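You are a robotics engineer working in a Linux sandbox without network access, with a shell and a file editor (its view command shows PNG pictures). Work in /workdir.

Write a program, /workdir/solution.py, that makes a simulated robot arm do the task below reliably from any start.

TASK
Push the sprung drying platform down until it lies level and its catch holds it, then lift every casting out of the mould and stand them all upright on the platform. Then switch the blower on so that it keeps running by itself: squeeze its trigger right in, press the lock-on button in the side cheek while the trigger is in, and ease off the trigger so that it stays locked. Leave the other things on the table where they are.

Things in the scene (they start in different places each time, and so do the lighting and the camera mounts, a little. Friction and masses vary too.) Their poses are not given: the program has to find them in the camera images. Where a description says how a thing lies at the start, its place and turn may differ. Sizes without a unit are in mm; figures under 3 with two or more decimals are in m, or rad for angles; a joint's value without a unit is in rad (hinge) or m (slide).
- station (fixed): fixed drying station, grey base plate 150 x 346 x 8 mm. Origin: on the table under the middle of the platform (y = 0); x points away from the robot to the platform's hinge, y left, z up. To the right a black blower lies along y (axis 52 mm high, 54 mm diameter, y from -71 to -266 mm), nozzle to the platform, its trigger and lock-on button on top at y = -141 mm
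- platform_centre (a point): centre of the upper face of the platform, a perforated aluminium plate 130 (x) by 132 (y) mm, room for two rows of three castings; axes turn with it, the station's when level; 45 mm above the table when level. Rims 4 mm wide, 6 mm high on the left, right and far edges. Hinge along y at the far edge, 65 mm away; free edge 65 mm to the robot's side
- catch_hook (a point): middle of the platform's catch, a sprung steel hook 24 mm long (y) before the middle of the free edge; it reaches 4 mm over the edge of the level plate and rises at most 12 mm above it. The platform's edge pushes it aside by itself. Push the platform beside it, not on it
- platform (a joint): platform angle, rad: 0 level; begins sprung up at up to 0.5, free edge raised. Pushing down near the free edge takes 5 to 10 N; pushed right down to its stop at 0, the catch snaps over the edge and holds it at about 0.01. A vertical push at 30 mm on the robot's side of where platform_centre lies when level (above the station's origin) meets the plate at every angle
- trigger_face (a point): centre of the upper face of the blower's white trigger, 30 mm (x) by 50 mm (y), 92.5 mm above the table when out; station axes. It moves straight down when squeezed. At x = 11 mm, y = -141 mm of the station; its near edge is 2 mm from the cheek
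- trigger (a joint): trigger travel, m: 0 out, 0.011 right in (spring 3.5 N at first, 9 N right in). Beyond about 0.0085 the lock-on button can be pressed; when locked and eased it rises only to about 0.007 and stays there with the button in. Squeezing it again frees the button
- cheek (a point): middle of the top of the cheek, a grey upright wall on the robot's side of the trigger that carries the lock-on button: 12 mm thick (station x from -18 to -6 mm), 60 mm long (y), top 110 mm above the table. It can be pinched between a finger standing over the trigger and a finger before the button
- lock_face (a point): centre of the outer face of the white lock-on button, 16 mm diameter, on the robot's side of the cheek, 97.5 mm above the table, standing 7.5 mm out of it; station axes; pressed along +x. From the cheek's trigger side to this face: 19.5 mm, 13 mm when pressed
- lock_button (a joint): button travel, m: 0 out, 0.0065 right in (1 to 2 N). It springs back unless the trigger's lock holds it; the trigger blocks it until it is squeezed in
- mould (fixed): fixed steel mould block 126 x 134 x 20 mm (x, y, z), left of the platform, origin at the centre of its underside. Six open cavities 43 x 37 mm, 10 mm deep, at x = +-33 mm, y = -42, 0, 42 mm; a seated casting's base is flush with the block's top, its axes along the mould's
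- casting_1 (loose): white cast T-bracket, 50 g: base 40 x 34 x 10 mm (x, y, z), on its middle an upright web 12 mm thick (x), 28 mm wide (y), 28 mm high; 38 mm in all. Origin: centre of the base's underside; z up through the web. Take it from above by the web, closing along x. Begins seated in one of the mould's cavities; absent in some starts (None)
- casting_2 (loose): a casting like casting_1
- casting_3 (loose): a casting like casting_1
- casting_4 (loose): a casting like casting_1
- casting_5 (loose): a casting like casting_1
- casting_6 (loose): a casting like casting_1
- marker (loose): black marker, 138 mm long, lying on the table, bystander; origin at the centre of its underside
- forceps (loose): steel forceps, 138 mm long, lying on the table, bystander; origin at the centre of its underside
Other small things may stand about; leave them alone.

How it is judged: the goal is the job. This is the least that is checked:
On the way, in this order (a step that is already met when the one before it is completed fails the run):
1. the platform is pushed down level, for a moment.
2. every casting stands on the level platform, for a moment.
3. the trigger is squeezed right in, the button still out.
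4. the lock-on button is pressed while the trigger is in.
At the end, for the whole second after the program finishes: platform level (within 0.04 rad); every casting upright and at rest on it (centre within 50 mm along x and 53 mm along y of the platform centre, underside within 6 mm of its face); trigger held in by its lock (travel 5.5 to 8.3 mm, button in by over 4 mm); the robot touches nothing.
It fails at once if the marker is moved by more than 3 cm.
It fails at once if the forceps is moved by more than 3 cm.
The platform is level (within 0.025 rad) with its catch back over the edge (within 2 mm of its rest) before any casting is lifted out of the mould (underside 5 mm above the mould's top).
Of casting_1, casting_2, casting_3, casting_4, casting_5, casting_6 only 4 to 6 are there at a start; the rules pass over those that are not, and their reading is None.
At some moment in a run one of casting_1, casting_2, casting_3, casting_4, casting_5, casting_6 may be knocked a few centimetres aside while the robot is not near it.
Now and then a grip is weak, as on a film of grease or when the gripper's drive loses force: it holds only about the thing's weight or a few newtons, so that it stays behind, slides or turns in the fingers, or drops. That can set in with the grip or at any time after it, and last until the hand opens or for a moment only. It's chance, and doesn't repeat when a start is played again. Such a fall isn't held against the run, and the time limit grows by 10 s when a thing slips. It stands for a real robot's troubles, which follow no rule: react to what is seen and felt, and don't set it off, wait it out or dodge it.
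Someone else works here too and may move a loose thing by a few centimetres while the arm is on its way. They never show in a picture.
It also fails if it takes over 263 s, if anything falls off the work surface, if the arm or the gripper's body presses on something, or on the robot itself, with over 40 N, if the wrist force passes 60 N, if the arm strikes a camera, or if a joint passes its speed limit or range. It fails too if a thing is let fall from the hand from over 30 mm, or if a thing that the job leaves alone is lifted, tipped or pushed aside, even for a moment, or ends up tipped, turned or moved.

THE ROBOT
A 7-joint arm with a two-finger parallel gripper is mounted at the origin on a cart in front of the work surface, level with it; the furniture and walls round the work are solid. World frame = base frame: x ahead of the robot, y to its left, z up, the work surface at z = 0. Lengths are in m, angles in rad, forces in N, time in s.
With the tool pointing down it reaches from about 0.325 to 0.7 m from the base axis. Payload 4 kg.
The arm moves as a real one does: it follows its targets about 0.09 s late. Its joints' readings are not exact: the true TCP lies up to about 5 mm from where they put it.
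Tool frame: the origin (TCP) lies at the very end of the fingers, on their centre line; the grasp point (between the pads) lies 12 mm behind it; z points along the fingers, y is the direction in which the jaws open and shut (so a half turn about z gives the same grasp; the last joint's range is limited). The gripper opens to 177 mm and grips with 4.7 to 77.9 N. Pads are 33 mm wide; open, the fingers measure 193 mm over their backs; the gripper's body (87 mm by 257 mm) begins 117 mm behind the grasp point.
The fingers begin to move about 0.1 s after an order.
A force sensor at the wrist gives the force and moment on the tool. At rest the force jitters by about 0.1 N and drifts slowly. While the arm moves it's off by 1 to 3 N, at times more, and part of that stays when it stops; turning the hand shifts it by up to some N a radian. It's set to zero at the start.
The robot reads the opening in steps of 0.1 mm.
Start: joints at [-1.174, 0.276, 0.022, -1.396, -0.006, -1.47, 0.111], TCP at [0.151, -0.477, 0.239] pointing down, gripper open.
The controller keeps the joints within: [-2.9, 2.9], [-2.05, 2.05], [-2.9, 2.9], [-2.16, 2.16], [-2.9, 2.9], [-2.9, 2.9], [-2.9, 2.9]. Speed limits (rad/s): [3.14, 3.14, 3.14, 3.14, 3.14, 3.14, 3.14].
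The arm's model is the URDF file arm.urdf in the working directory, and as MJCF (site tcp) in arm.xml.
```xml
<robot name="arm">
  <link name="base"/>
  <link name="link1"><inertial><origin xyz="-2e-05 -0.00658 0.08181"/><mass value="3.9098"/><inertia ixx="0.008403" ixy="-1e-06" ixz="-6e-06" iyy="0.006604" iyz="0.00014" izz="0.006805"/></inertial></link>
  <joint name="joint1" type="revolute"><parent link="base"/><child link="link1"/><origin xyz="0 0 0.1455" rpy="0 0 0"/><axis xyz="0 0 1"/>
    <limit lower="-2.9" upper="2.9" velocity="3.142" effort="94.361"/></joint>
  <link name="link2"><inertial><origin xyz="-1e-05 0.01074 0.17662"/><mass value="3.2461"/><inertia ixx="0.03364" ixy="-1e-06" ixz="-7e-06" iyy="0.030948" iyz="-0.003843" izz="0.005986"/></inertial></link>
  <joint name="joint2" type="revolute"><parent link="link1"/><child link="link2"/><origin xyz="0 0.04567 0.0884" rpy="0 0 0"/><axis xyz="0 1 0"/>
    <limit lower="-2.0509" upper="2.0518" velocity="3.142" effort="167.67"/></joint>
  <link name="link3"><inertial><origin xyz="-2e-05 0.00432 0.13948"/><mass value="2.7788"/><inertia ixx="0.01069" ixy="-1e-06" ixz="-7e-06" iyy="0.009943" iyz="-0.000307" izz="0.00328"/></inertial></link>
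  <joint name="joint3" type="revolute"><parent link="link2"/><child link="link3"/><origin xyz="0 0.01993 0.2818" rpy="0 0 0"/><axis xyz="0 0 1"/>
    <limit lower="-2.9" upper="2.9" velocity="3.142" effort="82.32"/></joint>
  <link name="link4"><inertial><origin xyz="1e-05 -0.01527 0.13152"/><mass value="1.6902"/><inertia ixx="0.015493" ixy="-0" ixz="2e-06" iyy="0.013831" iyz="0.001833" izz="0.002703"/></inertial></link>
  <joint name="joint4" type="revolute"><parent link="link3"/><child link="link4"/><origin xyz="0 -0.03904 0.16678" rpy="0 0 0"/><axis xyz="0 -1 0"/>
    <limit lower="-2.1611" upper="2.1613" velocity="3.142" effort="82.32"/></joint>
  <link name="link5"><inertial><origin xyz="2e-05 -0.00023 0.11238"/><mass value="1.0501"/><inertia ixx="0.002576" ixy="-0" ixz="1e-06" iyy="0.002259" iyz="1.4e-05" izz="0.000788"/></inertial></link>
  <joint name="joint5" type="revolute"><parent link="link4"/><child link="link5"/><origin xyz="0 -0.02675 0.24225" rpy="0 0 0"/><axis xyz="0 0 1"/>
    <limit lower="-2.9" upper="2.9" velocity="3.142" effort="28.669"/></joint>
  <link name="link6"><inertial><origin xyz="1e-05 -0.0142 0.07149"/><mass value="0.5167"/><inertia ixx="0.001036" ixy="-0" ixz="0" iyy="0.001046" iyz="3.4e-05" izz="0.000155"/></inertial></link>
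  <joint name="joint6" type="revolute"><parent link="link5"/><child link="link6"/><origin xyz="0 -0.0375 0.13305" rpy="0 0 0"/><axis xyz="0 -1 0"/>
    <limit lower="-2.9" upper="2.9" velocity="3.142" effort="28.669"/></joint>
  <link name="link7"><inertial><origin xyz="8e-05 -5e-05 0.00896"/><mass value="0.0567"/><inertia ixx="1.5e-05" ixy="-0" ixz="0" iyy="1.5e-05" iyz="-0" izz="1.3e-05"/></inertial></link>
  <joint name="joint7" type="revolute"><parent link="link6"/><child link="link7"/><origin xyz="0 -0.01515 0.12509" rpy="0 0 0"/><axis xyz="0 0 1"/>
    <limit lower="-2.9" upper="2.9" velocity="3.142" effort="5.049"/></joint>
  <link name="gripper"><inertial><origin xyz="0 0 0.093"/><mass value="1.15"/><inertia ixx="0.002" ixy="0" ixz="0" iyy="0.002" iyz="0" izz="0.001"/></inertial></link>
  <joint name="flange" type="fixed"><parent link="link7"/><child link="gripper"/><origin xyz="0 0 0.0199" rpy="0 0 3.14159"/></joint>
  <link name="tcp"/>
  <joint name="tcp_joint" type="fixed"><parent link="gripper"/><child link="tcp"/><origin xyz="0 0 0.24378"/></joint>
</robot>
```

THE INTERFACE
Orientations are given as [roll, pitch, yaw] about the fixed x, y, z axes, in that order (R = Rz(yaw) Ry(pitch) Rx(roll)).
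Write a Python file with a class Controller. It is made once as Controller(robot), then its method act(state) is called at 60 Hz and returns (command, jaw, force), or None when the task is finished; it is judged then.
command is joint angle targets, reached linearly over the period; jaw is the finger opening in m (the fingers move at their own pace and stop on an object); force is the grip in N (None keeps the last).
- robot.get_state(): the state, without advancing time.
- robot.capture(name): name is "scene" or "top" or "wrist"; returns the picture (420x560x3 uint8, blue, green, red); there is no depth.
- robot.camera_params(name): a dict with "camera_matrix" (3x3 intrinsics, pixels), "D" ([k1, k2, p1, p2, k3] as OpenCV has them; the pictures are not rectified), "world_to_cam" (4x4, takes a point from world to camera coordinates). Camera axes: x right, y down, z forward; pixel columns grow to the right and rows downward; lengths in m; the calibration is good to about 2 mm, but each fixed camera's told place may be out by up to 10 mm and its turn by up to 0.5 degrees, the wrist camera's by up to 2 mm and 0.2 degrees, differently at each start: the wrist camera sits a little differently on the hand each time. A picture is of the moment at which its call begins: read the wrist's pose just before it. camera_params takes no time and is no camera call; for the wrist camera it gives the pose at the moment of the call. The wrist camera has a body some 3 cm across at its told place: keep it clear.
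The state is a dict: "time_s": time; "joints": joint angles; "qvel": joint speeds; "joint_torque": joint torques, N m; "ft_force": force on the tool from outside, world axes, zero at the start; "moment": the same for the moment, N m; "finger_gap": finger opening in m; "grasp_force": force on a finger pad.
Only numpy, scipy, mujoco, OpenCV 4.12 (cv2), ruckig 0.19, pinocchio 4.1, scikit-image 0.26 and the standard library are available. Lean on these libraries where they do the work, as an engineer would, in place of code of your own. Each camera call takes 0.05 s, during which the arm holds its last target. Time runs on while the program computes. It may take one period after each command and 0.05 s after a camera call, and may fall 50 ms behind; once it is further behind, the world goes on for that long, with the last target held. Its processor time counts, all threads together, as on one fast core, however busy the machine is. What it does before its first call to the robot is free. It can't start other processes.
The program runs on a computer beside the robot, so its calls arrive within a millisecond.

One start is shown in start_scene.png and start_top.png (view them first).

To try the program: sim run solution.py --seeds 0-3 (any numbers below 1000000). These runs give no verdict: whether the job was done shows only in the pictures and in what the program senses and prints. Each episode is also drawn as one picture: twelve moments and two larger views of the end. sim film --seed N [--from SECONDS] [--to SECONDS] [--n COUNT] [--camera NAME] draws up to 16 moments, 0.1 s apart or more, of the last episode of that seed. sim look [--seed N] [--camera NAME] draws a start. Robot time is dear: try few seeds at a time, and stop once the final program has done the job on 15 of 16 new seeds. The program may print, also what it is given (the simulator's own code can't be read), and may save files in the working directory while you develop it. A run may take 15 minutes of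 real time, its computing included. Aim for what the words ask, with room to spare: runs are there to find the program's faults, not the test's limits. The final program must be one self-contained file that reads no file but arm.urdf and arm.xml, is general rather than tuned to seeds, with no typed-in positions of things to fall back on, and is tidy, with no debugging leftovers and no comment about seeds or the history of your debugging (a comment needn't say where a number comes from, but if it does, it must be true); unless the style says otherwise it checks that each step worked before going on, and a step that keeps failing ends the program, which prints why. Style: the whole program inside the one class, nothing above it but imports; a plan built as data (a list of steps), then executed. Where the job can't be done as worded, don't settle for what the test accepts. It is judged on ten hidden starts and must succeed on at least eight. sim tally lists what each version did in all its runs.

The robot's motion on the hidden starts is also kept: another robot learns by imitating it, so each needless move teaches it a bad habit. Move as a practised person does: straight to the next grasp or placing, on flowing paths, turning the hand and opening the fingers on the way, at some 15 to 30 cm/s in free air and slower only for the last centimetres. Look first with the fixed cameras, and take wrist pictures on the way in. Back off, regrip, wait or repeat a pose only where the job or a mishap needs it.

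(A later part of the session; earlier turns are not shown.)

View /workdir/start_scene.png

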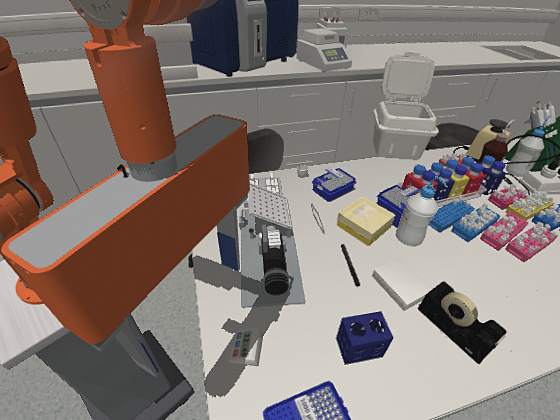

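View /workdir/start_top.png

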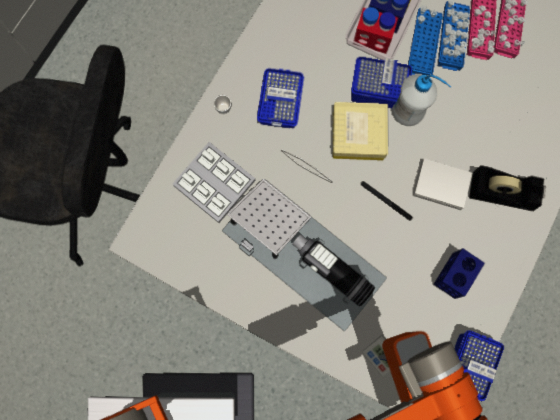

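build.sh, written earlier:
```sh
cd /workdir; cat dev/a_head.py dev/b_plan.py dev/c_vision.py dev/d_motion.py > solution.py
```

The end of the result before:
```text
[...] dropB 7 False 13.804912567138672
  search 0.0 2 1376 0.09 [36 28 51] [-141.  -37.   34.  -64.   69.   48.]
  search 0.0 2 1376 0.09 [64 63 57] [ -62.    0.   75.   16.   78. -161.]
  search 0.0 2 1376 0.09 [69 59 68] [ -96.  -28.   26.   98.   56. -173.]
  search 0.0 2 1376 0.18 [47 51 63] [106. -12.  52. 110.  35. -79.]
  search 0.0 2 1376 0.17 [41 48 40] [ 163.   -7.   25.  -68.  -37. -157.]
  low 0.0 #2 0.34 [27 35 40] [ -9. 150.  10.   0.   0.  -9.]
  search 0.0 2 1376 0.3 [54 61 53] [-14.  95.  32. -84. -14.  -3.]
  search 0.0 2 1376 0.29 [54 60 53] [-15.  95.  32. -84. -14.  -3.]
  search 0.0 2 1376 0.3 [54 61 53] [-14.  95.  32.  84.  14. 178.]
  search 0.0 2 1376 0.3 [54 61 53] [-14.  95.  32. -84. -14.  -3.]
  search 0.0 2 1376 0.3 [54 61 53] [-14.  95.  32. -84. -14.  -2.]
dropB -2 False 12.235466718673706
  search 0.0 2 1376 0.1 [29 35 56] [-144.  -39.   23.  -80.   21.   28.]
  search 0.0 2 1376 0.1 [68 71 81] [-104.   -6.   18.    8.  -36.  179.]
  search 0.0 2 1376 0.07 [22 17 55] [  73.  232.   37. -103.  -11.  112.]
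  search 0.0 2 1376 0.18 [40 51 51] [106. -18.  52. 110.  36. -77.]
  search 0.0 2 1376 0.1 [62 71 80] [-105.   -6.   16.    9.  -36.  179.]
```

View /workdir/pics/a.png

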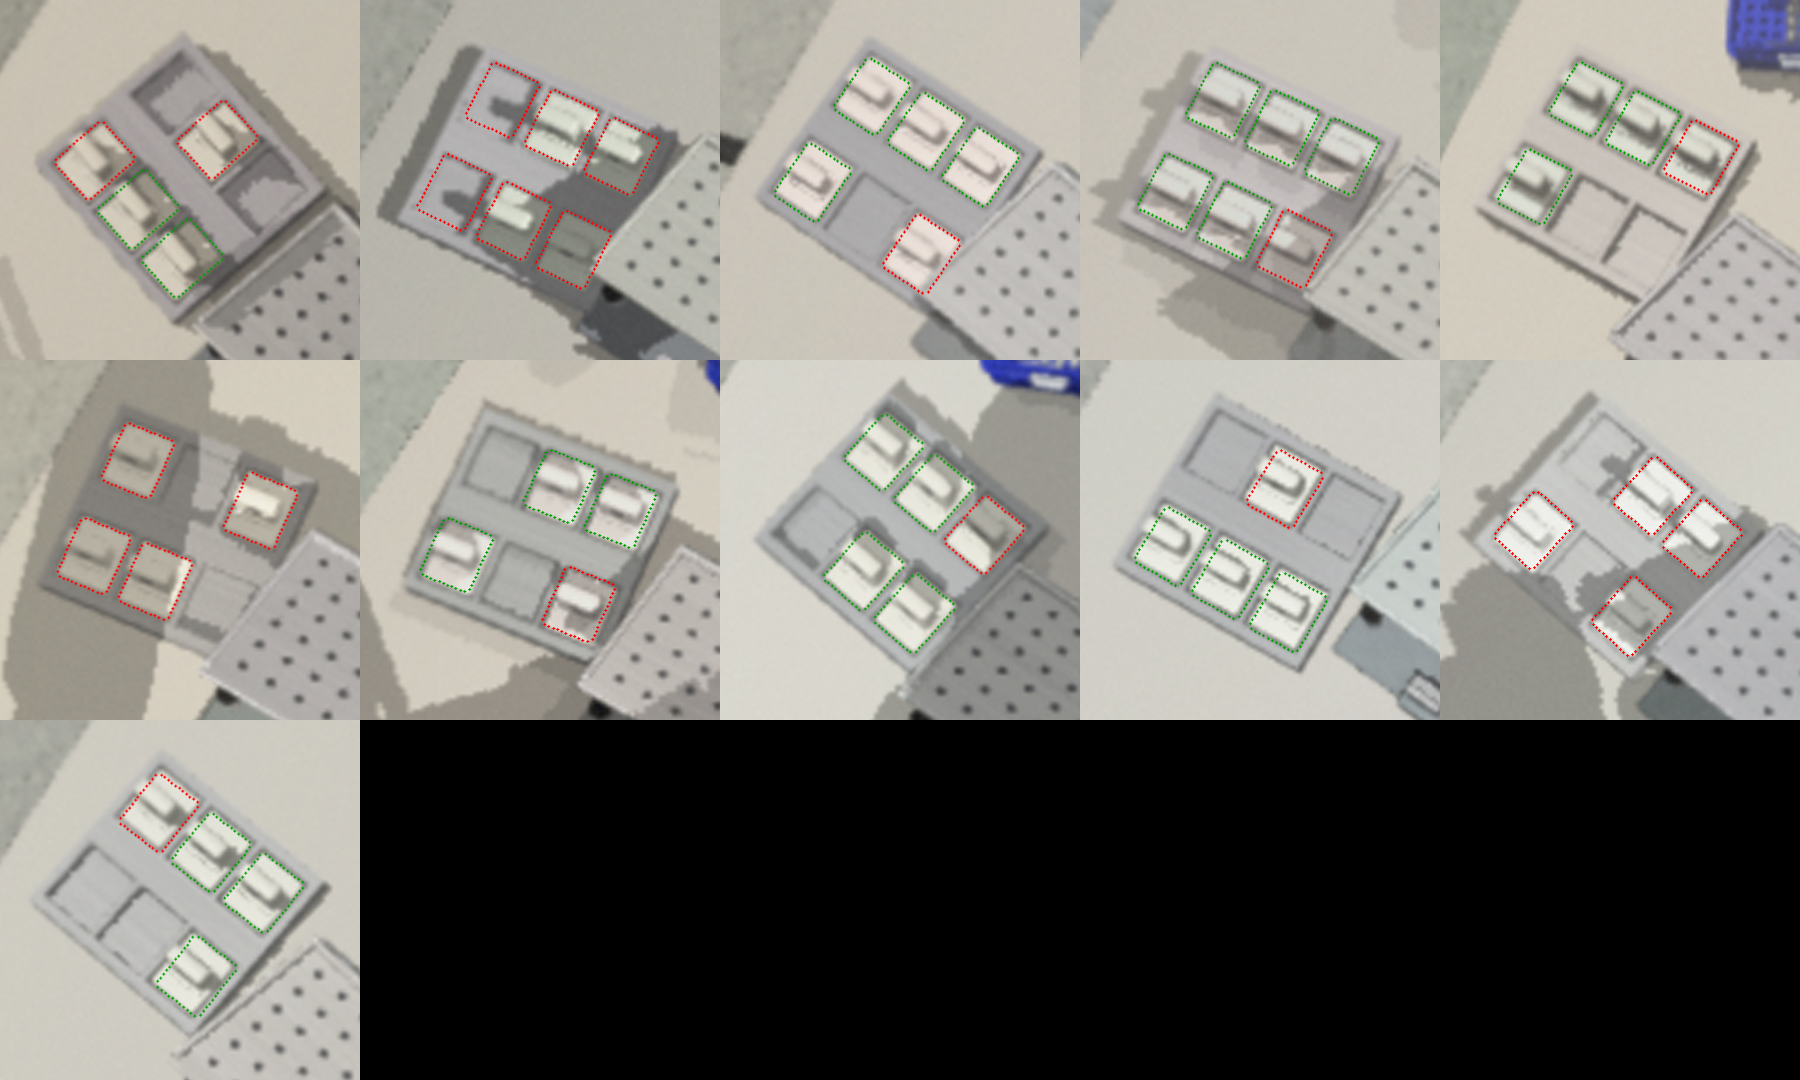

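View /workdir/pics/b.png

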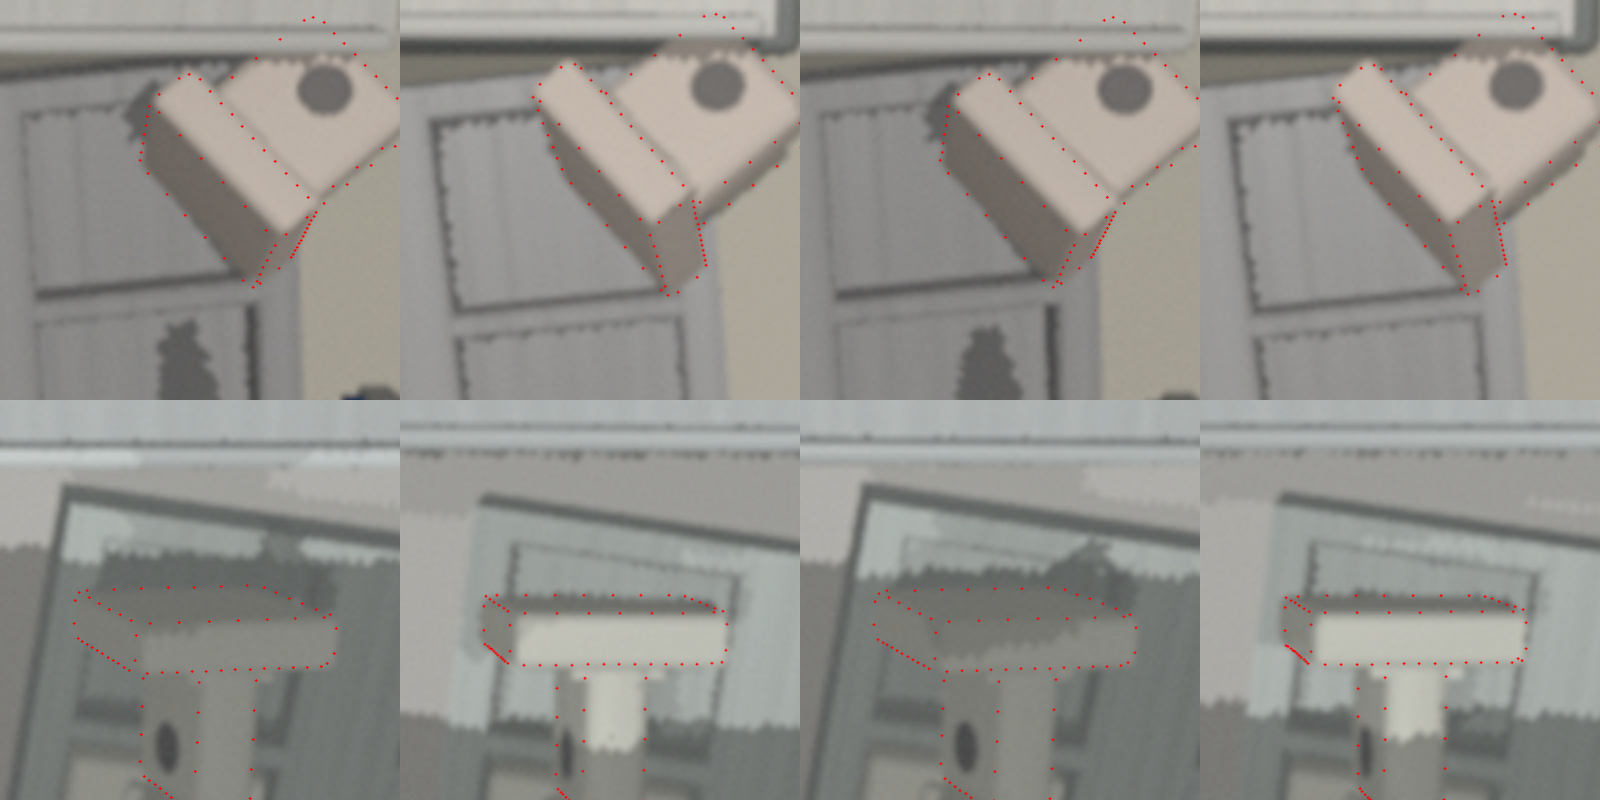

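```bash
cd /workdir; cat > dev/ed.py <<'E'
def rep(s,a,b):
    assert s.count(a)==1,(s.count(a),a); return s.replace(a,b)
def cut(s,a,b,new):
    i=s.index(a);j=s.index(b,i);return s[:i]+new+s[j:]
E
PYTHONPATH=dev python - <<'E'
from ed import *
p='dev/c_vision.py';s=open(p).read()
s=cut(s,'        """The castings in the top picture.',"        floor =",'''        """The castings in the top picture. A filled cavity has a tint that the mould's ridge lacks
        and, as most are filled, looks like their median. The wrist camera settles any doubt."""
''')
s=cut(s,"        self.dbg","    def correct_mould",'''        contrast = np.median(foreign)
        filled = foreign > 0.3 * contrast if contrast > 0.007 else likeness > 0.4
        return [SimpleNamespace(pose=self.mould @ self.frame(x, y, self.SEAT_Z),
                                seated=True, lost=False, certain=like > 0.85)
                for (x, y), like in itertools.compress(zip(self.CAVITIES, likeness), filled)]

''')
s=rep(s,"            if fits[0].score > self.FOUND:","            if fits[0].score > self.SEEN:").replace("        if fits[0].score > self.SEEN:\n            play","        if fits[0].score > 0.9 * self.SEEN:\n            play")
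open(p,'w').write(s)
E
sh dev/build.sh; cat solution.py dev/rec.py dev/t3.py > dev/p4.py; sim run dev/p3.py --seeds 20,25,26; sim run dev/p4.py --seeds 10,13,14,15
```

```text
seed 20: ran (31.52 s, 0.29 s of it while the program computed)
  peaks (forces smoothed over 0.04 s; joint_speed as a share of its limit): {'wrist_N': 21.98, 'joint_speed': 0.37}
  printed:
    tag 055e7570
    21.0 s: the grip is weak, gripping again
      low 28.7 #3 0.25 [14 29 14] [26. 41. 46.  0.  0.  1.]
      search 30.1 1 18 0.45 [33 35 40] [ 27.  41.  45.   0.   0. 180.]
    Done: 4 castings stand on the platform, the blower is locked on
    scores [0.245 0.427 0.487 0.537] dz 0.0006
    [-26.  -0.   0.] [27. -1.  1.] [-26.  40.   1.] [ 27.  41. 180.]
seed 25: ran (30.05 s, 0.2 s of it while the program computed)
  peaks (forces smoothed over 0.04 s; joint_speed as a share of its limit): {'wrist_N': 21.37, 'joint_speed': 0.36}
  printed:
    tag 062530bd
    Done: 4 castings stand on the platform, the blower is locked on
    scores [0.388 0.406 0.474 0.558] dz 0.001
    [-24.   1.  -1.] [28.  0.  1.] [-24.  40.  -0.] [28. 40. -0.]
seed 26: ran (36.35 s, 0.27 s of it while the program computed)
  peaks (forces smoothed over 0.04 s; joint_speed as a share of its limit): {'wrist_N': 22.3, 'joint_speed': 0.37}
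  printed:
    tag 05d74c6d
      low 8.8 #0 0.32 [29 13 40] [-26. -40.  46.   0.   0.   0.]
    11.8 s: the grip is weak, gripping again
    Done: 5 castings stand on the platform, the blower is locked on
    scores [0.317 0.408 0.489 0.587] dz 0.0004
    [-25. -41.  -2.] [ 28. -41.   0.] [-24.  -1.   0.] [27. -1.  1.] [-25.  39.   0.]
seed 20 drawn, picture: /workdir/pics/film_87_20.png
seed 25 drawn, picture: /workdir/pics/film_87_25.png
seed 26 drawn, picture: /workdir/pics/film_87_26.png
3 run
seed 10: ran (41.24 s, 8.44 s of it while the program computed)
  peaks (forces smoothed over 0.04 s; joint_speed as a share of its limit): {'wrist_N': 24.29, 'joint_speed': 0.39}; upsets: ['casting_4 knocked at 20.2 s']
  printed:
    tag 05e46cae
    DROP 22.5083
    22.9 s, stand casting 4 on the platform: the casting slipped out of the fingers
      search 23.8 1 18 0.17 [28 35 40] [ -34.   97.   17.    0.    0. -152.]
      search 24.9 1 18 0.29 [24 33 41] [ -49.   85.   20.    0.    0. -154.]
      search 24.9 2 1376 0.46 [57 59 52] [ -35.   96.   30. -128.   73.   79.]
    24.9 s, stand casting 4 on the platform: the casting lies where the fingers cannot take it
      search 27.1 1 18 0.3 [21 32 40] [ -57.   81.   17.    0.    0. -151.]
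      search 28.1 1 18 0.22 [27 33 41] [ -49.   85.   20.    0.    0. -151.]
      search 28.1 2 1376 0.38 [56 58 53] [-34.  97.  31. 125. -70. -98.]
    28.1 s, stand casting 4 on the platform: the casting lies where the fingers cannot take it
      search 30.6 1 18 0.29 [21 32 40] [ -57.   81.   15.    0.    0. -151.]
      search 31.6 1 18 0.23 [26 32 42] [ -50.   84.   31.    0.    0. -151.]
      search 31.6 2 1376 0.39 [56 58 53] [ -34.   97.   31. -128.   72.   79.]
    31.6 s, stand casting 4 on the platform: the casting lies where the fingers cannot take it
      search 34.0 1 18 0.29 [21 32 40] [ -57.   81.   15.    0.    0. -151.]
      search 35.1 1 18 0.22 [31 33 42] [ -49.   85.   20.    0.    0. -151.]
      search 35.1 2 1376 0.39 [56 58 53] [ -34.   97.   32. -126.   70.   81.]
    35.1 s, stand casting 4 on the platform: the casting lies where the fingers cannot take it
      search 37.5 1 18 0.29 [21 32 40] [ -57.   81.   15.    0.    0. -151.]
      search 38.6 1 18 0.21 [31 33 42] [ -49.   85.   20.    0.    0. -149.]
      search 38.6 2 1376 0.39 [56 58 53] [ -34.   97.   32. -125.   71.   81.]
    38.6 s, stand casting 4 on the platform: the casting lies where the fingers cannot take it
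    Stopped: could not stand casting 4 on the platform: the casting lies where the fingers cannot take it
    scores [0.415 0.47  0.508 0.59 ] dz 0.0003
    [-24. -40.   1.] [ 28. -40.   1.] [-24.  -0.  -0.] [-34.  97.  79.] [ 31. 188.   6.]
seed 13: ran (33.8 s, 10.1 s of it while the program computed)
  peaks (forces smoothed over 0.04 s; joint_speed as a share of its limit): {'wrist_N': 22.87, 'joint_speed': 0.38}
  printed:
    tag 05d9abc0
    11.8 s: the grip is weak, gripping again
    DROP 13.2333
    13.6 s, stand casting 2 on the platform: the casting slipped out of the fingers
      low 14.5 #2 0.32 [27 35 40] [ -9. 149.  10.   0.   0.  -9.]
      search 14.5 1 18 0.15 [28 35 40] [  1. 118.  43.   0.   0. 134.]
      search 15.5 1 18 0.17 [31 35 40] [ -0. 116.  20.   0.   0.  59.]
      search 15.5 2 1376 0.38 [54 58 52] [ -12.  108.   35. -113.   66.  -73.]
    15.5 s, stand casting 2 on the platform: the casting lies where the fingers cannot take it
      search 17.6 1 18 0.24 [28 36 41] [ -1. 123.  20.   0.   0.  44.]
      search 18.6 1 18 0.21 [28 35 38] [   8.  128.   20.    0.    0. -143.]
      search 18.6 2 1376 0.48 [56 59 54] [ -11.  108.   35. -110.   69.  -71.]
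    18.6 s, stand casting 2 on the platform: the casting lies where the fingers cannot take it
      search 21.7 1 18 0.24 [33 36 41] [ -2. 124.  48.   0.   0. 132.]
      search 22.8 1 18 0.19 [28 35 38] [  7. 128.  20.   0.   0.  37.]
      search 22.8 2 1376 0.45 [56 59 55] [-11. 108.  34. 109. -69. 110.]
    22.8 s, stand casting 2 on the platform: the casting lies where the fingers cannot take it
      search 26.1 1 18 0.24 [33 36 40] [ -1. 123.  48.   0.   0. 133.]
      search 27.2 1 18 0.19 [28 35 38] [   8.  128.   20.    0.    0. -144.]
      search 27.2 2 1376 0.46 [56 59 55] [ -11.  108.   35. -110.   69.  -70.]
    27.2 s, stand casting 2 on the platform: the casting lies where the fingers cannot take it
      search 29.8 1 18 0.24 [27 36 41] [ -1. 123.  20.   0.   0.  45.]
      search 30.9 1 18 0.2 [28 35 38] [   7.  128.   20.    0.    0. -144.]
      search 30.9 2 1376 0.47 [56 59 54] [-11. 108.  36. 112. -68. 108.]
    30.9 s, stand casting 2 on the platform: the casting lies where the fingers cannot take it
    Stopped: could not stand casting 2 on the platform: the casting lies where the fingers cannot take it
    scores [0.323 0.398 0.497 0.558] dz 0.0008
    [-27.   0.  -0.] [-11. 108. 109.] [ -9. 149.  -9.] [ -2. 190.  -9.]
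seed 14: ran (49.94 s, 2.86 s of it while the program computed)
  peaks (forces smoothed over 0.04 s; joint_speed as a share of its limit): {'wrist_N': 23.0, 'joint_speed': 0.36}
  printed:
    tag 05f4449b
    6.8 s: the grip is weak, gripping again
    7.6 s: the grip is weak, gripping again
    DROP 19.0333
    19.4 s, stand casting 3 on the platform: the casting slipped out of the fingers
      search 20.3 1 18 0.4 [26 33 41] [ -26.   88.   20.    0.    0. -165.]
      search 21.4 1 18 0.39 [29 35 40] [ -25.   91.   10.    0.    0. -165.]
      search 21.4 2 1376 0.41 [53 67 81] [ -26.   89.   18.    0.    1. -164.]
      grip [ -26.   89.   18.    0.    1. -164.] 0.012 0.0 0.02 0.02
      grip [ -26.   89.   18.    0.    1. -165.] 0.012 0.0 0.028 0.02
    Done: 6 castings stand on the platform, the blower is locked on
    scores [0.377 0.459 0.521 0.629] dz 0.0006
    [-26. -40.   0.] [ 26. -40.   1.] [ -26.   -1. -179.] [26. -1.  1.] [-26.  42.   1.] [26. 42.  0.]
seed 15: ran (35.93 s, 0.47 s of it while the program computed)
  peaks (forces smoothed over 0.04 s; joint_speed as a share of its limit): {'wrist_N': 23.9, 'joint_speed': 0.4}; upsets: ['casting_4 knocked at 34.0 s']
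  printed:
    tag 05d5001c
    DROP 12.325
    12.7 s, stand casting 2 on the platform: the casting slipped out of the fingers
      search 13.6 1 18 0.48 [29 35 40] [ 38.  37.  45.   0.   0. 178.]
    21.5 s: the grip is weak, gripping again
    Done: 5 castings stand on the platform, the blower is locked on
    scores [0.413 0.456 0.514 0.614] dz 0.0006
    [-23. -42.  -0.] [ 38.  37. 178.] [ 28. -41.   0.] [-23.  -2.  -0.] [28. -1.  0.]
seed 10 drawn, picture: /workdir/pics/film_91_10.png
seed 13 drawn, picture: /workdir/pics/film_91_13.png
seed 14 drawn, picture: /workdir/pics/film_91_14.png
seed 15 drawn, picture: /workdir/pics/film_91_15.png
4 run
```

```bash
cd /workdir; python dev/v.py 05d5001c:[-3,-2,-1]; cat > dev/w.py <<'E'
from c import *
for f in sorted(glob.glob('dev/k_0*'),key=os.path.getmtime)[-int(sys.argv[1]):]:
    sh,L=load(f[6:14]);h=(L[:,15]==0)&(abs(L[:,13]-.012)<.0007);e=np.flatnonzero(np.diff(np.r_[0,h,0]));o=[]
    for a,b in zip(e[::2],e[1::2]):
        w=np.flatnonzero(L[a+2:b,14]<9)
        if len(w): o.append((round(L[a,0],1),'onset',round(L[a+2+w[0],0]-L[a,0],2),'n',len(w),'min',round(L[a+2:b,14].min(),1)))
    print(f,len(e)//2,*[' '.join(map(str,x))+';' for x in o])
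E
python dev/w.py 20
```

View /workdir/pics/a.png

View /workdir/pics/film_91_15.png

```text
dev/k_052f36d5.pkl 5
dev/k_05cb5950.pkl 5 6.0 onset 0.22 n 21 min 0.3;
dev/k_0505daba.pkl 8 5.9 onset 0.22 n 21 min 0.0;
dev/k_0599920d.pkl 5
dev/k_05a22430.pkl 7 72.3 onset 0.23 n 21 min 3.5;
dev/k_05ce5df3.pkl 7
dev/k_05bb2091.pkl 9 15.6 onset 0.22 n 17 min 1.6;
dev/k_050835d2.pkl 4
dev/k_05cc9313.pkl 5
dev/k_05d0f1d6.pkl 7 6.1 onset 0.23 n 18 min 2.5;
dev/k_05667ac3.pkl 6 15.8 onset 0.22 n 17 min 1.2;
dev/k_0567a0ce.pkl 7 26.2 onset 0.23 n 18 min 1.2; 32.2 onset 0.35 n 2 min 4.4;
dev/k_055e7570.pkl 5 20.2 onset 0.23 n 18 min 1.4;
dev/k_062530bd.pkl 4
dev/k_05d74c6d.pkl 6 11.1 onset 0.22 n 17 min 1.5;
dev/k_05d9abc0.pkl 3 11.1 onset 0.22 n 17 min 2.8;
dev/k_05e46cae.pkl 4
dev/k_05f4449b.pkl 9 6.0 onset 0.23 n 20 min 5.0; 6.9 onset 0.2 n 17 min 1.8;
dev/k_05d5001c.pkl 6 20.8 onset 0.22 n 17 min 1.1;
```

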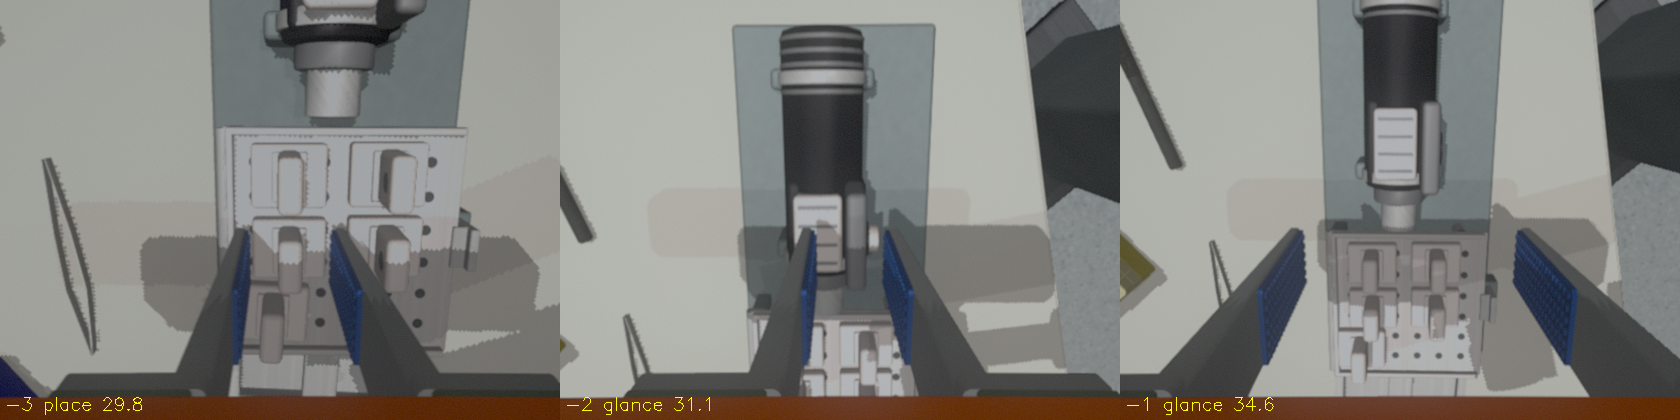

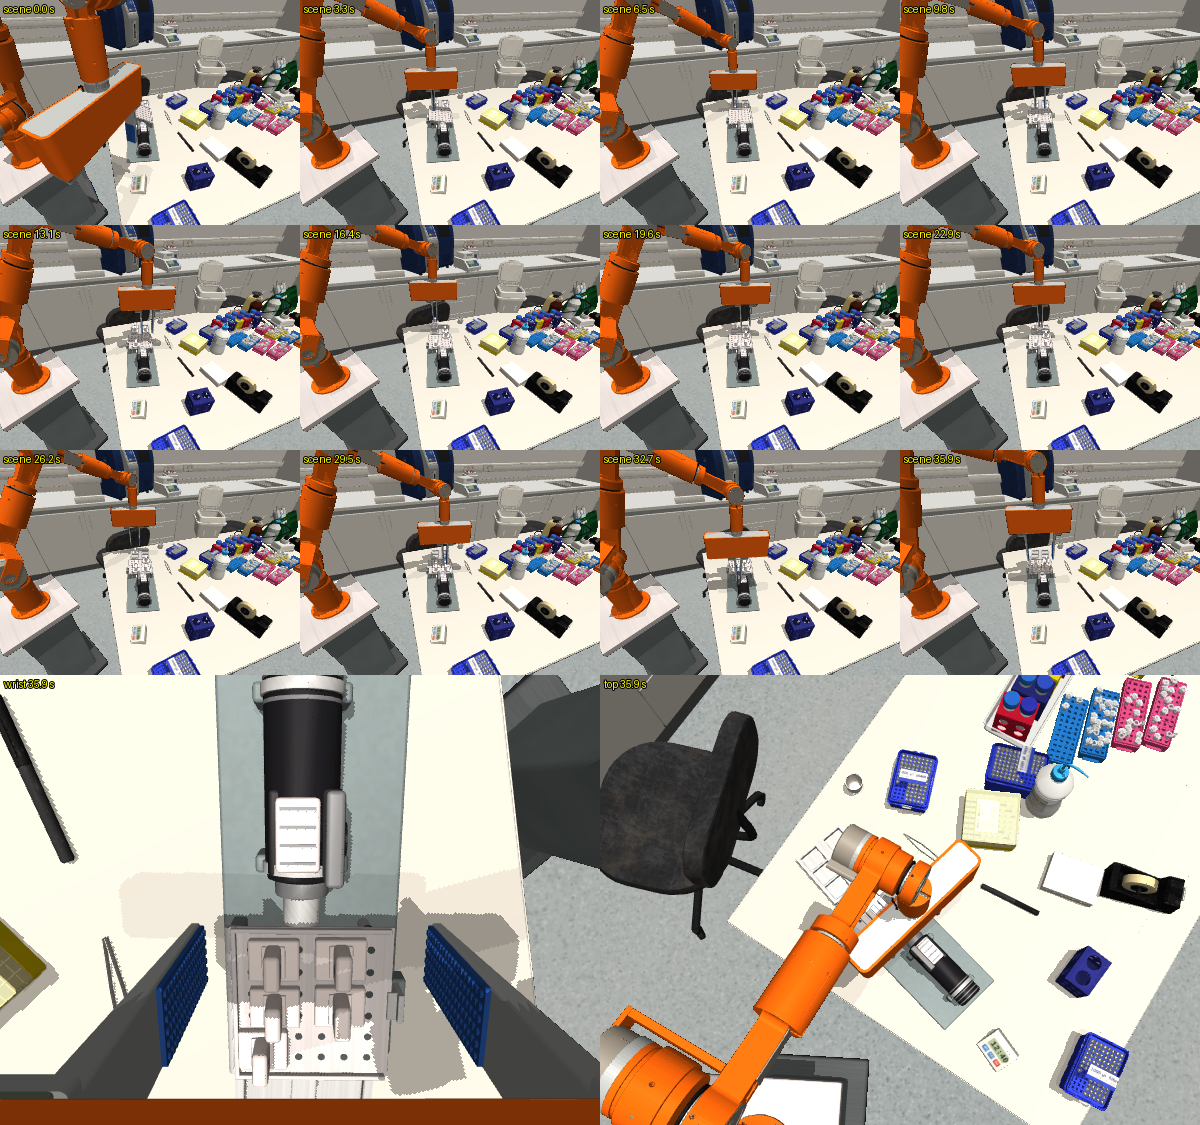

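```bash
cd /workdir; PYTHONPATH=dev python - <<'E'
from ed import *
p='dev/c_vision.py';s=open(p).read()
s=cut(s,"            if not casting.certain and fit","                casting.lost, casting.seated = True",'''            gone = fit.score < self.SEEN * min(1, fit.counts.sum() / 85)
            if gone and not casting.certain:
                self.castings = [c for c in self.castings if c is not casting]
            elif gone:
''')
s=rep(s,"""            if fit.score > self.SURE:
                casting.pose, casting.lost = fit.pose, False""","""            if fit.score > self.FOUND and fit.pose[2, 3] < self.DECK_Z + 0.008:
                casting.pose, casting.lost = fit.pose, False""")
open(p,'w').write(s)
p='dev/a_head.py';s=open(p).read()
s=rep(s,"0.27, 0.34, 0.41","0.27, 0.36, 0.41")
open(p,'w').write(s)
p='dev/b_plan.py';s=open(p).read()
s=rep(s,"self.down(blower, 0, 0.05, 0.17)","self.down(blower, 0, 0.065, 0.17)")
s=cut(s,"    def next_casting","    def destinations",'''    def next_casting(self):
        """Strays first, then the mould from the platform's side; one that is hemmed in waits.
        Before them comes a casting on the platform that blocks slots the others need."""
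        queue = sorted((c for c in self.castings if not self.on_platform(c)), key=lambda c: c.seated)
        free = len(self.free_slots(queue[0]))
        if free < len(queue):
            queue[:0] = [c for c in self.castings if len(self.free_slots(c)) > free + 1]
        for casting in queue:
            if self.best_grip(casting):
                return casting
        queue[0].lost = True
        raise self.StepFailed("a casting lies where the fingers cannot take it")

''')
s=rep(s,"    def choose_grip(self, casting):","    def best_grip(self, casting):")
s=rep(s,'''        casting.lost = True
        raise self.StepFailed("the casting lies where the fingers cannot take it")
''','''        return None

    def choose_grip(self, casting):
        grip = self.best_grip(casting)
        self.require(grip, "the casting lies where the fingers cannot take it")
        return grip
''')
s=rep(s,'''        holds += [(turn, slant, 0.014, 0.034, 0.5) for turn in (0, 1)
''','''        holds += [(turn, slant, z, 0.034, 0.5) for turn in (0, 1) for z in (0.014, 0.007)
''')
s=rep(s,"width + 0.016, width + 0.008):","width + 0.016, width + 0.007):").replace("opening / 2 + 0.009)","opening / 2 + 0.0085)")
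s=rep(s,"for opening in (self.OPEN, width + 0.016,","for opening in (max(self.OPEN, width + 0.02), width + 0.014,")
open(p,'w').write(s)
E
sh dev/build.sh; cat solution.py dev/rec.py dev/t3.py > dev/p4.py; cat > dev/pl.py <<'E'
from c import *
sh,L=load(sys.argv[1]);S=sh[-1][5]['station'];P=(L[:,7:10]-S[:3,3])@S[:3,:3];v=np.linalg.norm(np.diff(P,axis=0),axis=1)/np.diff(L[:,0])
im=np.full((900,1600,3),255,np.uint8);pl=lambda x,y,c:cv2.polylines(im,[np.c_[x,y].astype(np.int32)],False,c,1,cv2.LINE_AA)
for k in range(4): pl([0,1600],[400-100*k]*2,(200,200,200))
for k in range(16): pl([100*k]*2,[0,400],(200,200,200))
pl(L[1:,0]*100,400-v*1000,(255,0,0));pl(L[:,0]*100,400-L[:,13]*2000,(0,150,0));pl(1100-P[:,1]*2500-400,890-P[:,2]*2500,(0,0,200));cv2.imwrite('pics/a.png',im)
E
python dev/pl.py 062530bd; sim run dev/p4.py --seeds 13,16,17,18 | grep -v 'search.* 18 '
```

View /workdir/pics/a.png

```text
seed 13: ran (78.35 s, 43.58 s of it while the program computed)
  peaks (forces smoothed over 0.04 s; joint_speed as a share of its limit): {'wrist_N': 22.87, 'joint_speed': 0.38}
  printed:
    tag 05d9abc0
    DROP 12.65
    13.1 s, stand casting 2 on the platform: the casting slipped out of the fingers
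      low 13.9 #2 0.34 [27 35 40] [ -9. 149.  10.   0.   0.  -9.]
      search 14.9 2 1376 0.18 [54 59 51] [-21. 116.  36. -91.  14.  21.]
      search 14.9 2 1376 0.18 [54 59 51] [-21. 117.  34. -91.  13.  20.]
      search 14.9 2 1376 0.21 [54 63 70] [ -17.  122.   30.   64.    5. -154.]
      search 14.9 2 1376 0.17 [46 47 56] [-55. 123.  50. 112.  23.  14.]
      search 14.9 2 1376 0.16 [53 55 37] [ -49.  127.   52.  148.   42. -176.]
    14.9 s, stand casting 2 on the platform: a casting is nowhere to be seen
      low 23.0 #2 0.32 [27 35 40] [ -9. 149.  10.   0.   0.  -9.]
      search 24.1 2 1376 0.29 [54 56 55] [-17. 117.  40. -94.   0.  24.]
      low 26.7 #1 0.27 [27 22 39] [-17. 118.  38. -94.   0.  24.]
      low 26.7 #1 0.28 [27 22 33] [-17. 118.  38. -94.   0.  24.]
      low 26.7 #2 0.34 [29 36 41] [ -9. 150.  10.   0.   0.  -9.]
      low 28.2 #2 0.33 [29 35 40] [ -9. 150.  10.   0.   0.  -9.]
      low 29.2 #2 0.3 [29 35 40] [ -9. 150.  10.   0.   0.  -9.]
      search 29.2 2 1376 0.24 [56 71 58] [ -18.  116.   38.   94.   -7. -158.]
      search 29.2 2 1376 0.25 [55 65 57] [-18. 117.  36. -95.   8.  24.]
      search 29.2 2 1376 0.15 [55 50 72] [-18. 311.  24. 110. -25.  28.]
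      search 29.2 2 1376 0.13 [44 56 51] [  39.  275.   12.   60.  -19. -163.]
      search 29.2 2 1376 0.16 [51 49 78] [ -18.  313.   22. -108.   23. -151.]
    39.9 s, stand casting 3 on the platform: a casting lies where the fingers cannot take it
      low 41.6 #2 0.33 [29 35 40] [ -9. 150.  10.   0.   0.  -9.]
      low 42.6 #2 0.29 [29 35 40] [ -9. 150.  10.   0.   0.  -9.]
      search 42.6 2 1376 0.25 [55 63 56] [-17. 117.  38. -94.   9.  23.]
      search 42.6 2 1376 0.26 [54 62 52] [ -17.  118.   32.   93.    2. -157.]
      search 42.6 2 1376 0.15 [66 71 51] [  -2.  282.   17.   57.  -24. -168.]
      search 42.6 2 1376 0.16 [63 72 51] [ -7. 281.  19.  59.  10. 171.]
      search 42.6 2 1376 0.18 [61 73 70] [ -34.  263.   14.   61.   -5. -169.]
    42.6 s, stand casting 3 on the platform: a casting lies where the fingers cannot take it
      low 49.7 #2 0.3 [29 35 40] [ -9. 150.  10.   0.   0.  -9.]
      search 49.7 2 1376 0.26 [55 64 56] [-18. 117.  33. -95.   9.  23.]
      search 49.7 2 1376 0.24 [55 66 57] [-17. 117.  40. -94.   6.  22.]
      search 49.7 2 1376 0.16 [63 69 51] [ -9. 285.  13.  60.   4. 175.]
      search 49.7 2 1376 0.16 [53 54 78] [ -19.  316.   16. -105.   21. -150.]
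      search 49.7 2 1376 0.16 [59 68 66] [-41. 270.  19. -60. -18.  -4.]
    49.7 s, stand casting 3 on the platform: a casting lies where the fingers cannot take it
      low 56.8 #2 0.28 [29 35 40] [ -9. 150.  10.   0.   0.  -9.]
      search 56.8 2 1376 0.23 [54 63 57] [ -16.  117.   41.   95.    0. -156.]
      search 56.8 2 1376 0.24 [58 65 83] [ -16.  117.   44.   73.   -3. -156.]
      search 56.8 2 1376 0.13 [71 72 56] [   3.  281.   17.   12.  -60. -107.]
      search 56.8 2 1376 0.14 [56 50 71] [-19. 312.  22. 110. -27.  26.]
      search 56.8 2 1376 0.15 [61 72 70] [-45. 270.  19. -58.  18.  17.]
    56.8 s, stand casting 3 on the platform: a casting is nowhere to be seen
      low 64.3 #2 0.29 [29 35 40] [ -9. 150.  10.   0.   0.  -9.]
      search 64.3 2 1376 0.24 [54 60 58] [ -16.  118.   38.   95.   -1. -154.]
      search 64.3 2 1376 0.24 [54 64 58] [ -16.  117.   40.   95.   -0. -156.]
      search 64.3 2 1376 0.15 [48 48 78] [ -15.  309.   27. -105.   37. -158.]
      search 64.3 2 1376 0.14 [48 48 78] [ -15.  309.   25. -105.   38. -159.]
      search 64.3 2 1376 0.15 [63 72 51] [-11. 281.  17.  59.  10. 173.]
    64.3 s, stand casting 3 on the platform: a casting is nowhere to be seen
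      low 70.3 #2 0.29 [29 35 40] [ -9. 150.  10.   0.   0.  -9.]
      search 70.3 2 1376 0.23 [55 66 78] [-16. 117.  43. -72.   2.  24.]
      search 70.3 2 1376 0.24 [54 64 57] [ -16.  117.   41.   94.    0. -156.]
      search 70.3 2 1376 0.16 [73 65 69] [-37. 311.  25. 151. -58. -52.]
      search 70.3 2 1376 0.16 [48 48 78] [-15. 307.  33. 110. -33.  19.]
      search 70.3 2 1376 0.16 [72 60 69] [ -36.  311.   26. -150.   58.  129.]
    70.3 s, stand casting 3 on the platform: a casting is nowhere to be seen
    Stopped: could not stand casting 3 on the platform: a casting is nowhere to be seen
    scores [0.268 0.292 0.385 0.566] dz 0.0008
    [-27.   0.   0.] [-18. 117.  24.] [ -9. 150.  -9.] [26.  1. -2.]
seed 16: stopped at 31.80 s: the arm or the gripper's body pressed on something with over 40 N (31.8 s, 2.13 s of it while the program computed)
  peaks (forces smoothed over 0.04 s; joint_speed as a share of its limit): {'wrist_N': 42.74, 'joint_speed': 0.76}
  printed:
    tag 05d3e3bd
    DROP 22.225
    22.6 s, stand casting 4 on the platform: the casting slipped out of the fingers
      search 24.5 2 1376 0.33 [56 58 53] [ 56. 102.  25. 167.  78. 148.]
      grip [  56.  103.   27. -177.   78.  162.] 0.034 -1.31 0.041 0.47
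      low 27.6 #3 0.29 [14 13 27] [  56.  103.   27. -177.   78.  162.]
      low 27.6 #3 0.26 [15 13 33] [  56.  103.   27. -177.   78.  162.]
      grip [  51.  106.   27. -177.   78.  157.] 0.034 -1.31 0.041 0.47
seed 17: ran (57.88 s, 3.98 s of it while the program computed)
  peaks (forces smoothed over 0.04 s; joint_speed as a share of its limit): {'wrist_N': 21.79, 'joint_speed': 0.48}; upsets: ['casting_4 knocked at 47.5 s']
  printed:
    tag 0513f172
    DROP 16.7083
    17.1 s, stand casting 3 on the platform: the casting slipped out of the fingers
      search 19.0 2 1376 0.44 [63 58 56] [  88.  102.   28.  173.  -66. -169.]
      grip [  88.  102.   28.  174.  -66. -170.] 0.034 -1.57 0.041 0.43
      grip [  83.  102.   28.  174.  -66. -170.] 0.034 1.57 0.041 0.43
    32.1 s, stand casting 3 on the platform: something is in the way of the casting
      grip [ 27. -44.  46.   0.   0.  89.] 0.012 0.0 0.026000000000000002 0.0
      low 36.6 #2 0.19 [28 23 40] [ 27. -44.  46.   0.   0.  89.]
      low 36.6 #2 0.24 [27 27 40] [ 27. -44.  46.   0.   0.  89.]
      search 39.7 2 1376 0.48 [61 70 80] [ 26. -50.  49.   4.  10.  90.]
    39.7 s, stand casting 3 on the platform: the casting was moved
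      grip [ 26. -51.  48.   3.  12.  90.] 0.012 0.0 0.026000000000000002 0.22
      grip [ 26. -50.  48.   3.  12.  90.] 0.012 0.0 0.026000000000000002 0.22
      low 50.1 #1 0.13 [29 35 40] [27.  1. 46.  0.  0. -1.]
      low 50.1 #1 0.31 [29 35 40] [27.  1. 46.  0.  0. -1.]
    Done: 4 castings stand on the platform, the blower is locked on
    scores [0.131 0.384 0.497 0.616] dz 0.0008
    [-30.  -4.  -1.] [  12.   -8. -179.] [ 27. -42.   0.] [-25.  40.   0.]
seed 18: ran (59.64 s, 5.44 s of it while the program computed)
  peaks (forces smoothed over 0.04 s; joint_speed as a share of its limit): {'wrist_N': 23.66, 'joint_speed': 0.71}; upsets: ['casting_4 knocked at 53.2 s']
  printed:
    tag 05971764
    DROP 12.1667
    12.6 s, stand casting 2 on the platform: the casting slipped out of the fingers
      low 13.4 #2 0.31 [29 36 41] [ 80. 149.  10.   0.   0.   1.]
      search 14.4 2 1376 0.32 [49 48 48] [  88.  106.   40.  141.  -64. -167.]
      low 16.8 #1 0.26 [28 29 24] [  88.  106.   41.  140.  -62. -164.]
      low 16.8 #1 0.26 [28 29 24] [  88.  106.   41.  140.  -62. -164.]
      grip [  88.  106.   41.  140.  -62. -164.] 0.034 1.57 0.048 0.49
      low 22.1 #1 0.11 [27 30 26] [  88.  106.   41.  140.  -62. -164.]
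      low 22.1 #1 0.24 [29 29 26] [  88.  106.   41.  140.  -62. -164.]
      search 24.8 2 1376 0.53 [54 62 56] [  59.   93.   39. -116.   -2.  -85.]
    24.8 s, stand casting 3 on the platform: the casting was moved
      low 29.2 #1 0.33 [27 29 23] [  60.   93.   39. -115.   -2.  -85.]
      low 29.2 #1 0.32 [27 29 23] [  60.   93.   39. -115.   -2.  -85.]
      low 30.5 #1 0.28 [24 24 24] [  60.   93.   39. -115.   -2.  -85.]
      low 30.5 #1 0.28 [25 22 24] [  60.   93.   39. -115.   -2.  -85.]
    30.5 s, stand casting 4 on the platform: a casting lies where the fingers cannot take it
      search 33.1 2 1376 0.48 [54 55 56] [  60.   94.   42. -114.    4.  -84.]
      grip [  60.   94.   42. -114.    4.  -84.] 0.012 -1.57 0.044 0.42
      low 36.3 #1 0.31 [14 17 37] [  60.   94.   42. -114.    4.  -84.]
      low 36.3 #1 0.33 [11 27 32] [  60.   94.   42. -114.    4.  -84.]
      grip [  58.   91.   42. -114.    4.  -85.] 0.012 1.57 0.044 0.42
      grip [25. 47. 46.  0.  0. -2.] 0.012 0.0 0.044 0.0
      grip [26. 41. 46.  0.  0.  0.] 0.012 0.0 0.044 0.0
      low 56.8 #1 0.22 [23 36 26] [26. 41. 46.  0.  0.  0.]
    Done: 4 castings stand on the platform, the blower is locked on
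    scores [0.114 0.299 0.47  0.624] dz 0.0005
    [-26.   0.   1.] [ 28.  30. 178.] [25. -4. -2.] [-26.  40.   1.]
seed 13 drawn, picture: /workdir/pics/film_95_13.png
seed 16 drawn, picture: /workdir/pics/film_95_16.png
seed 17 drawn, picture: /workdir/pics/film_95_17.png
seed 18 drawn, picture: /workdir/pics/film_95_18.png
4 run
```

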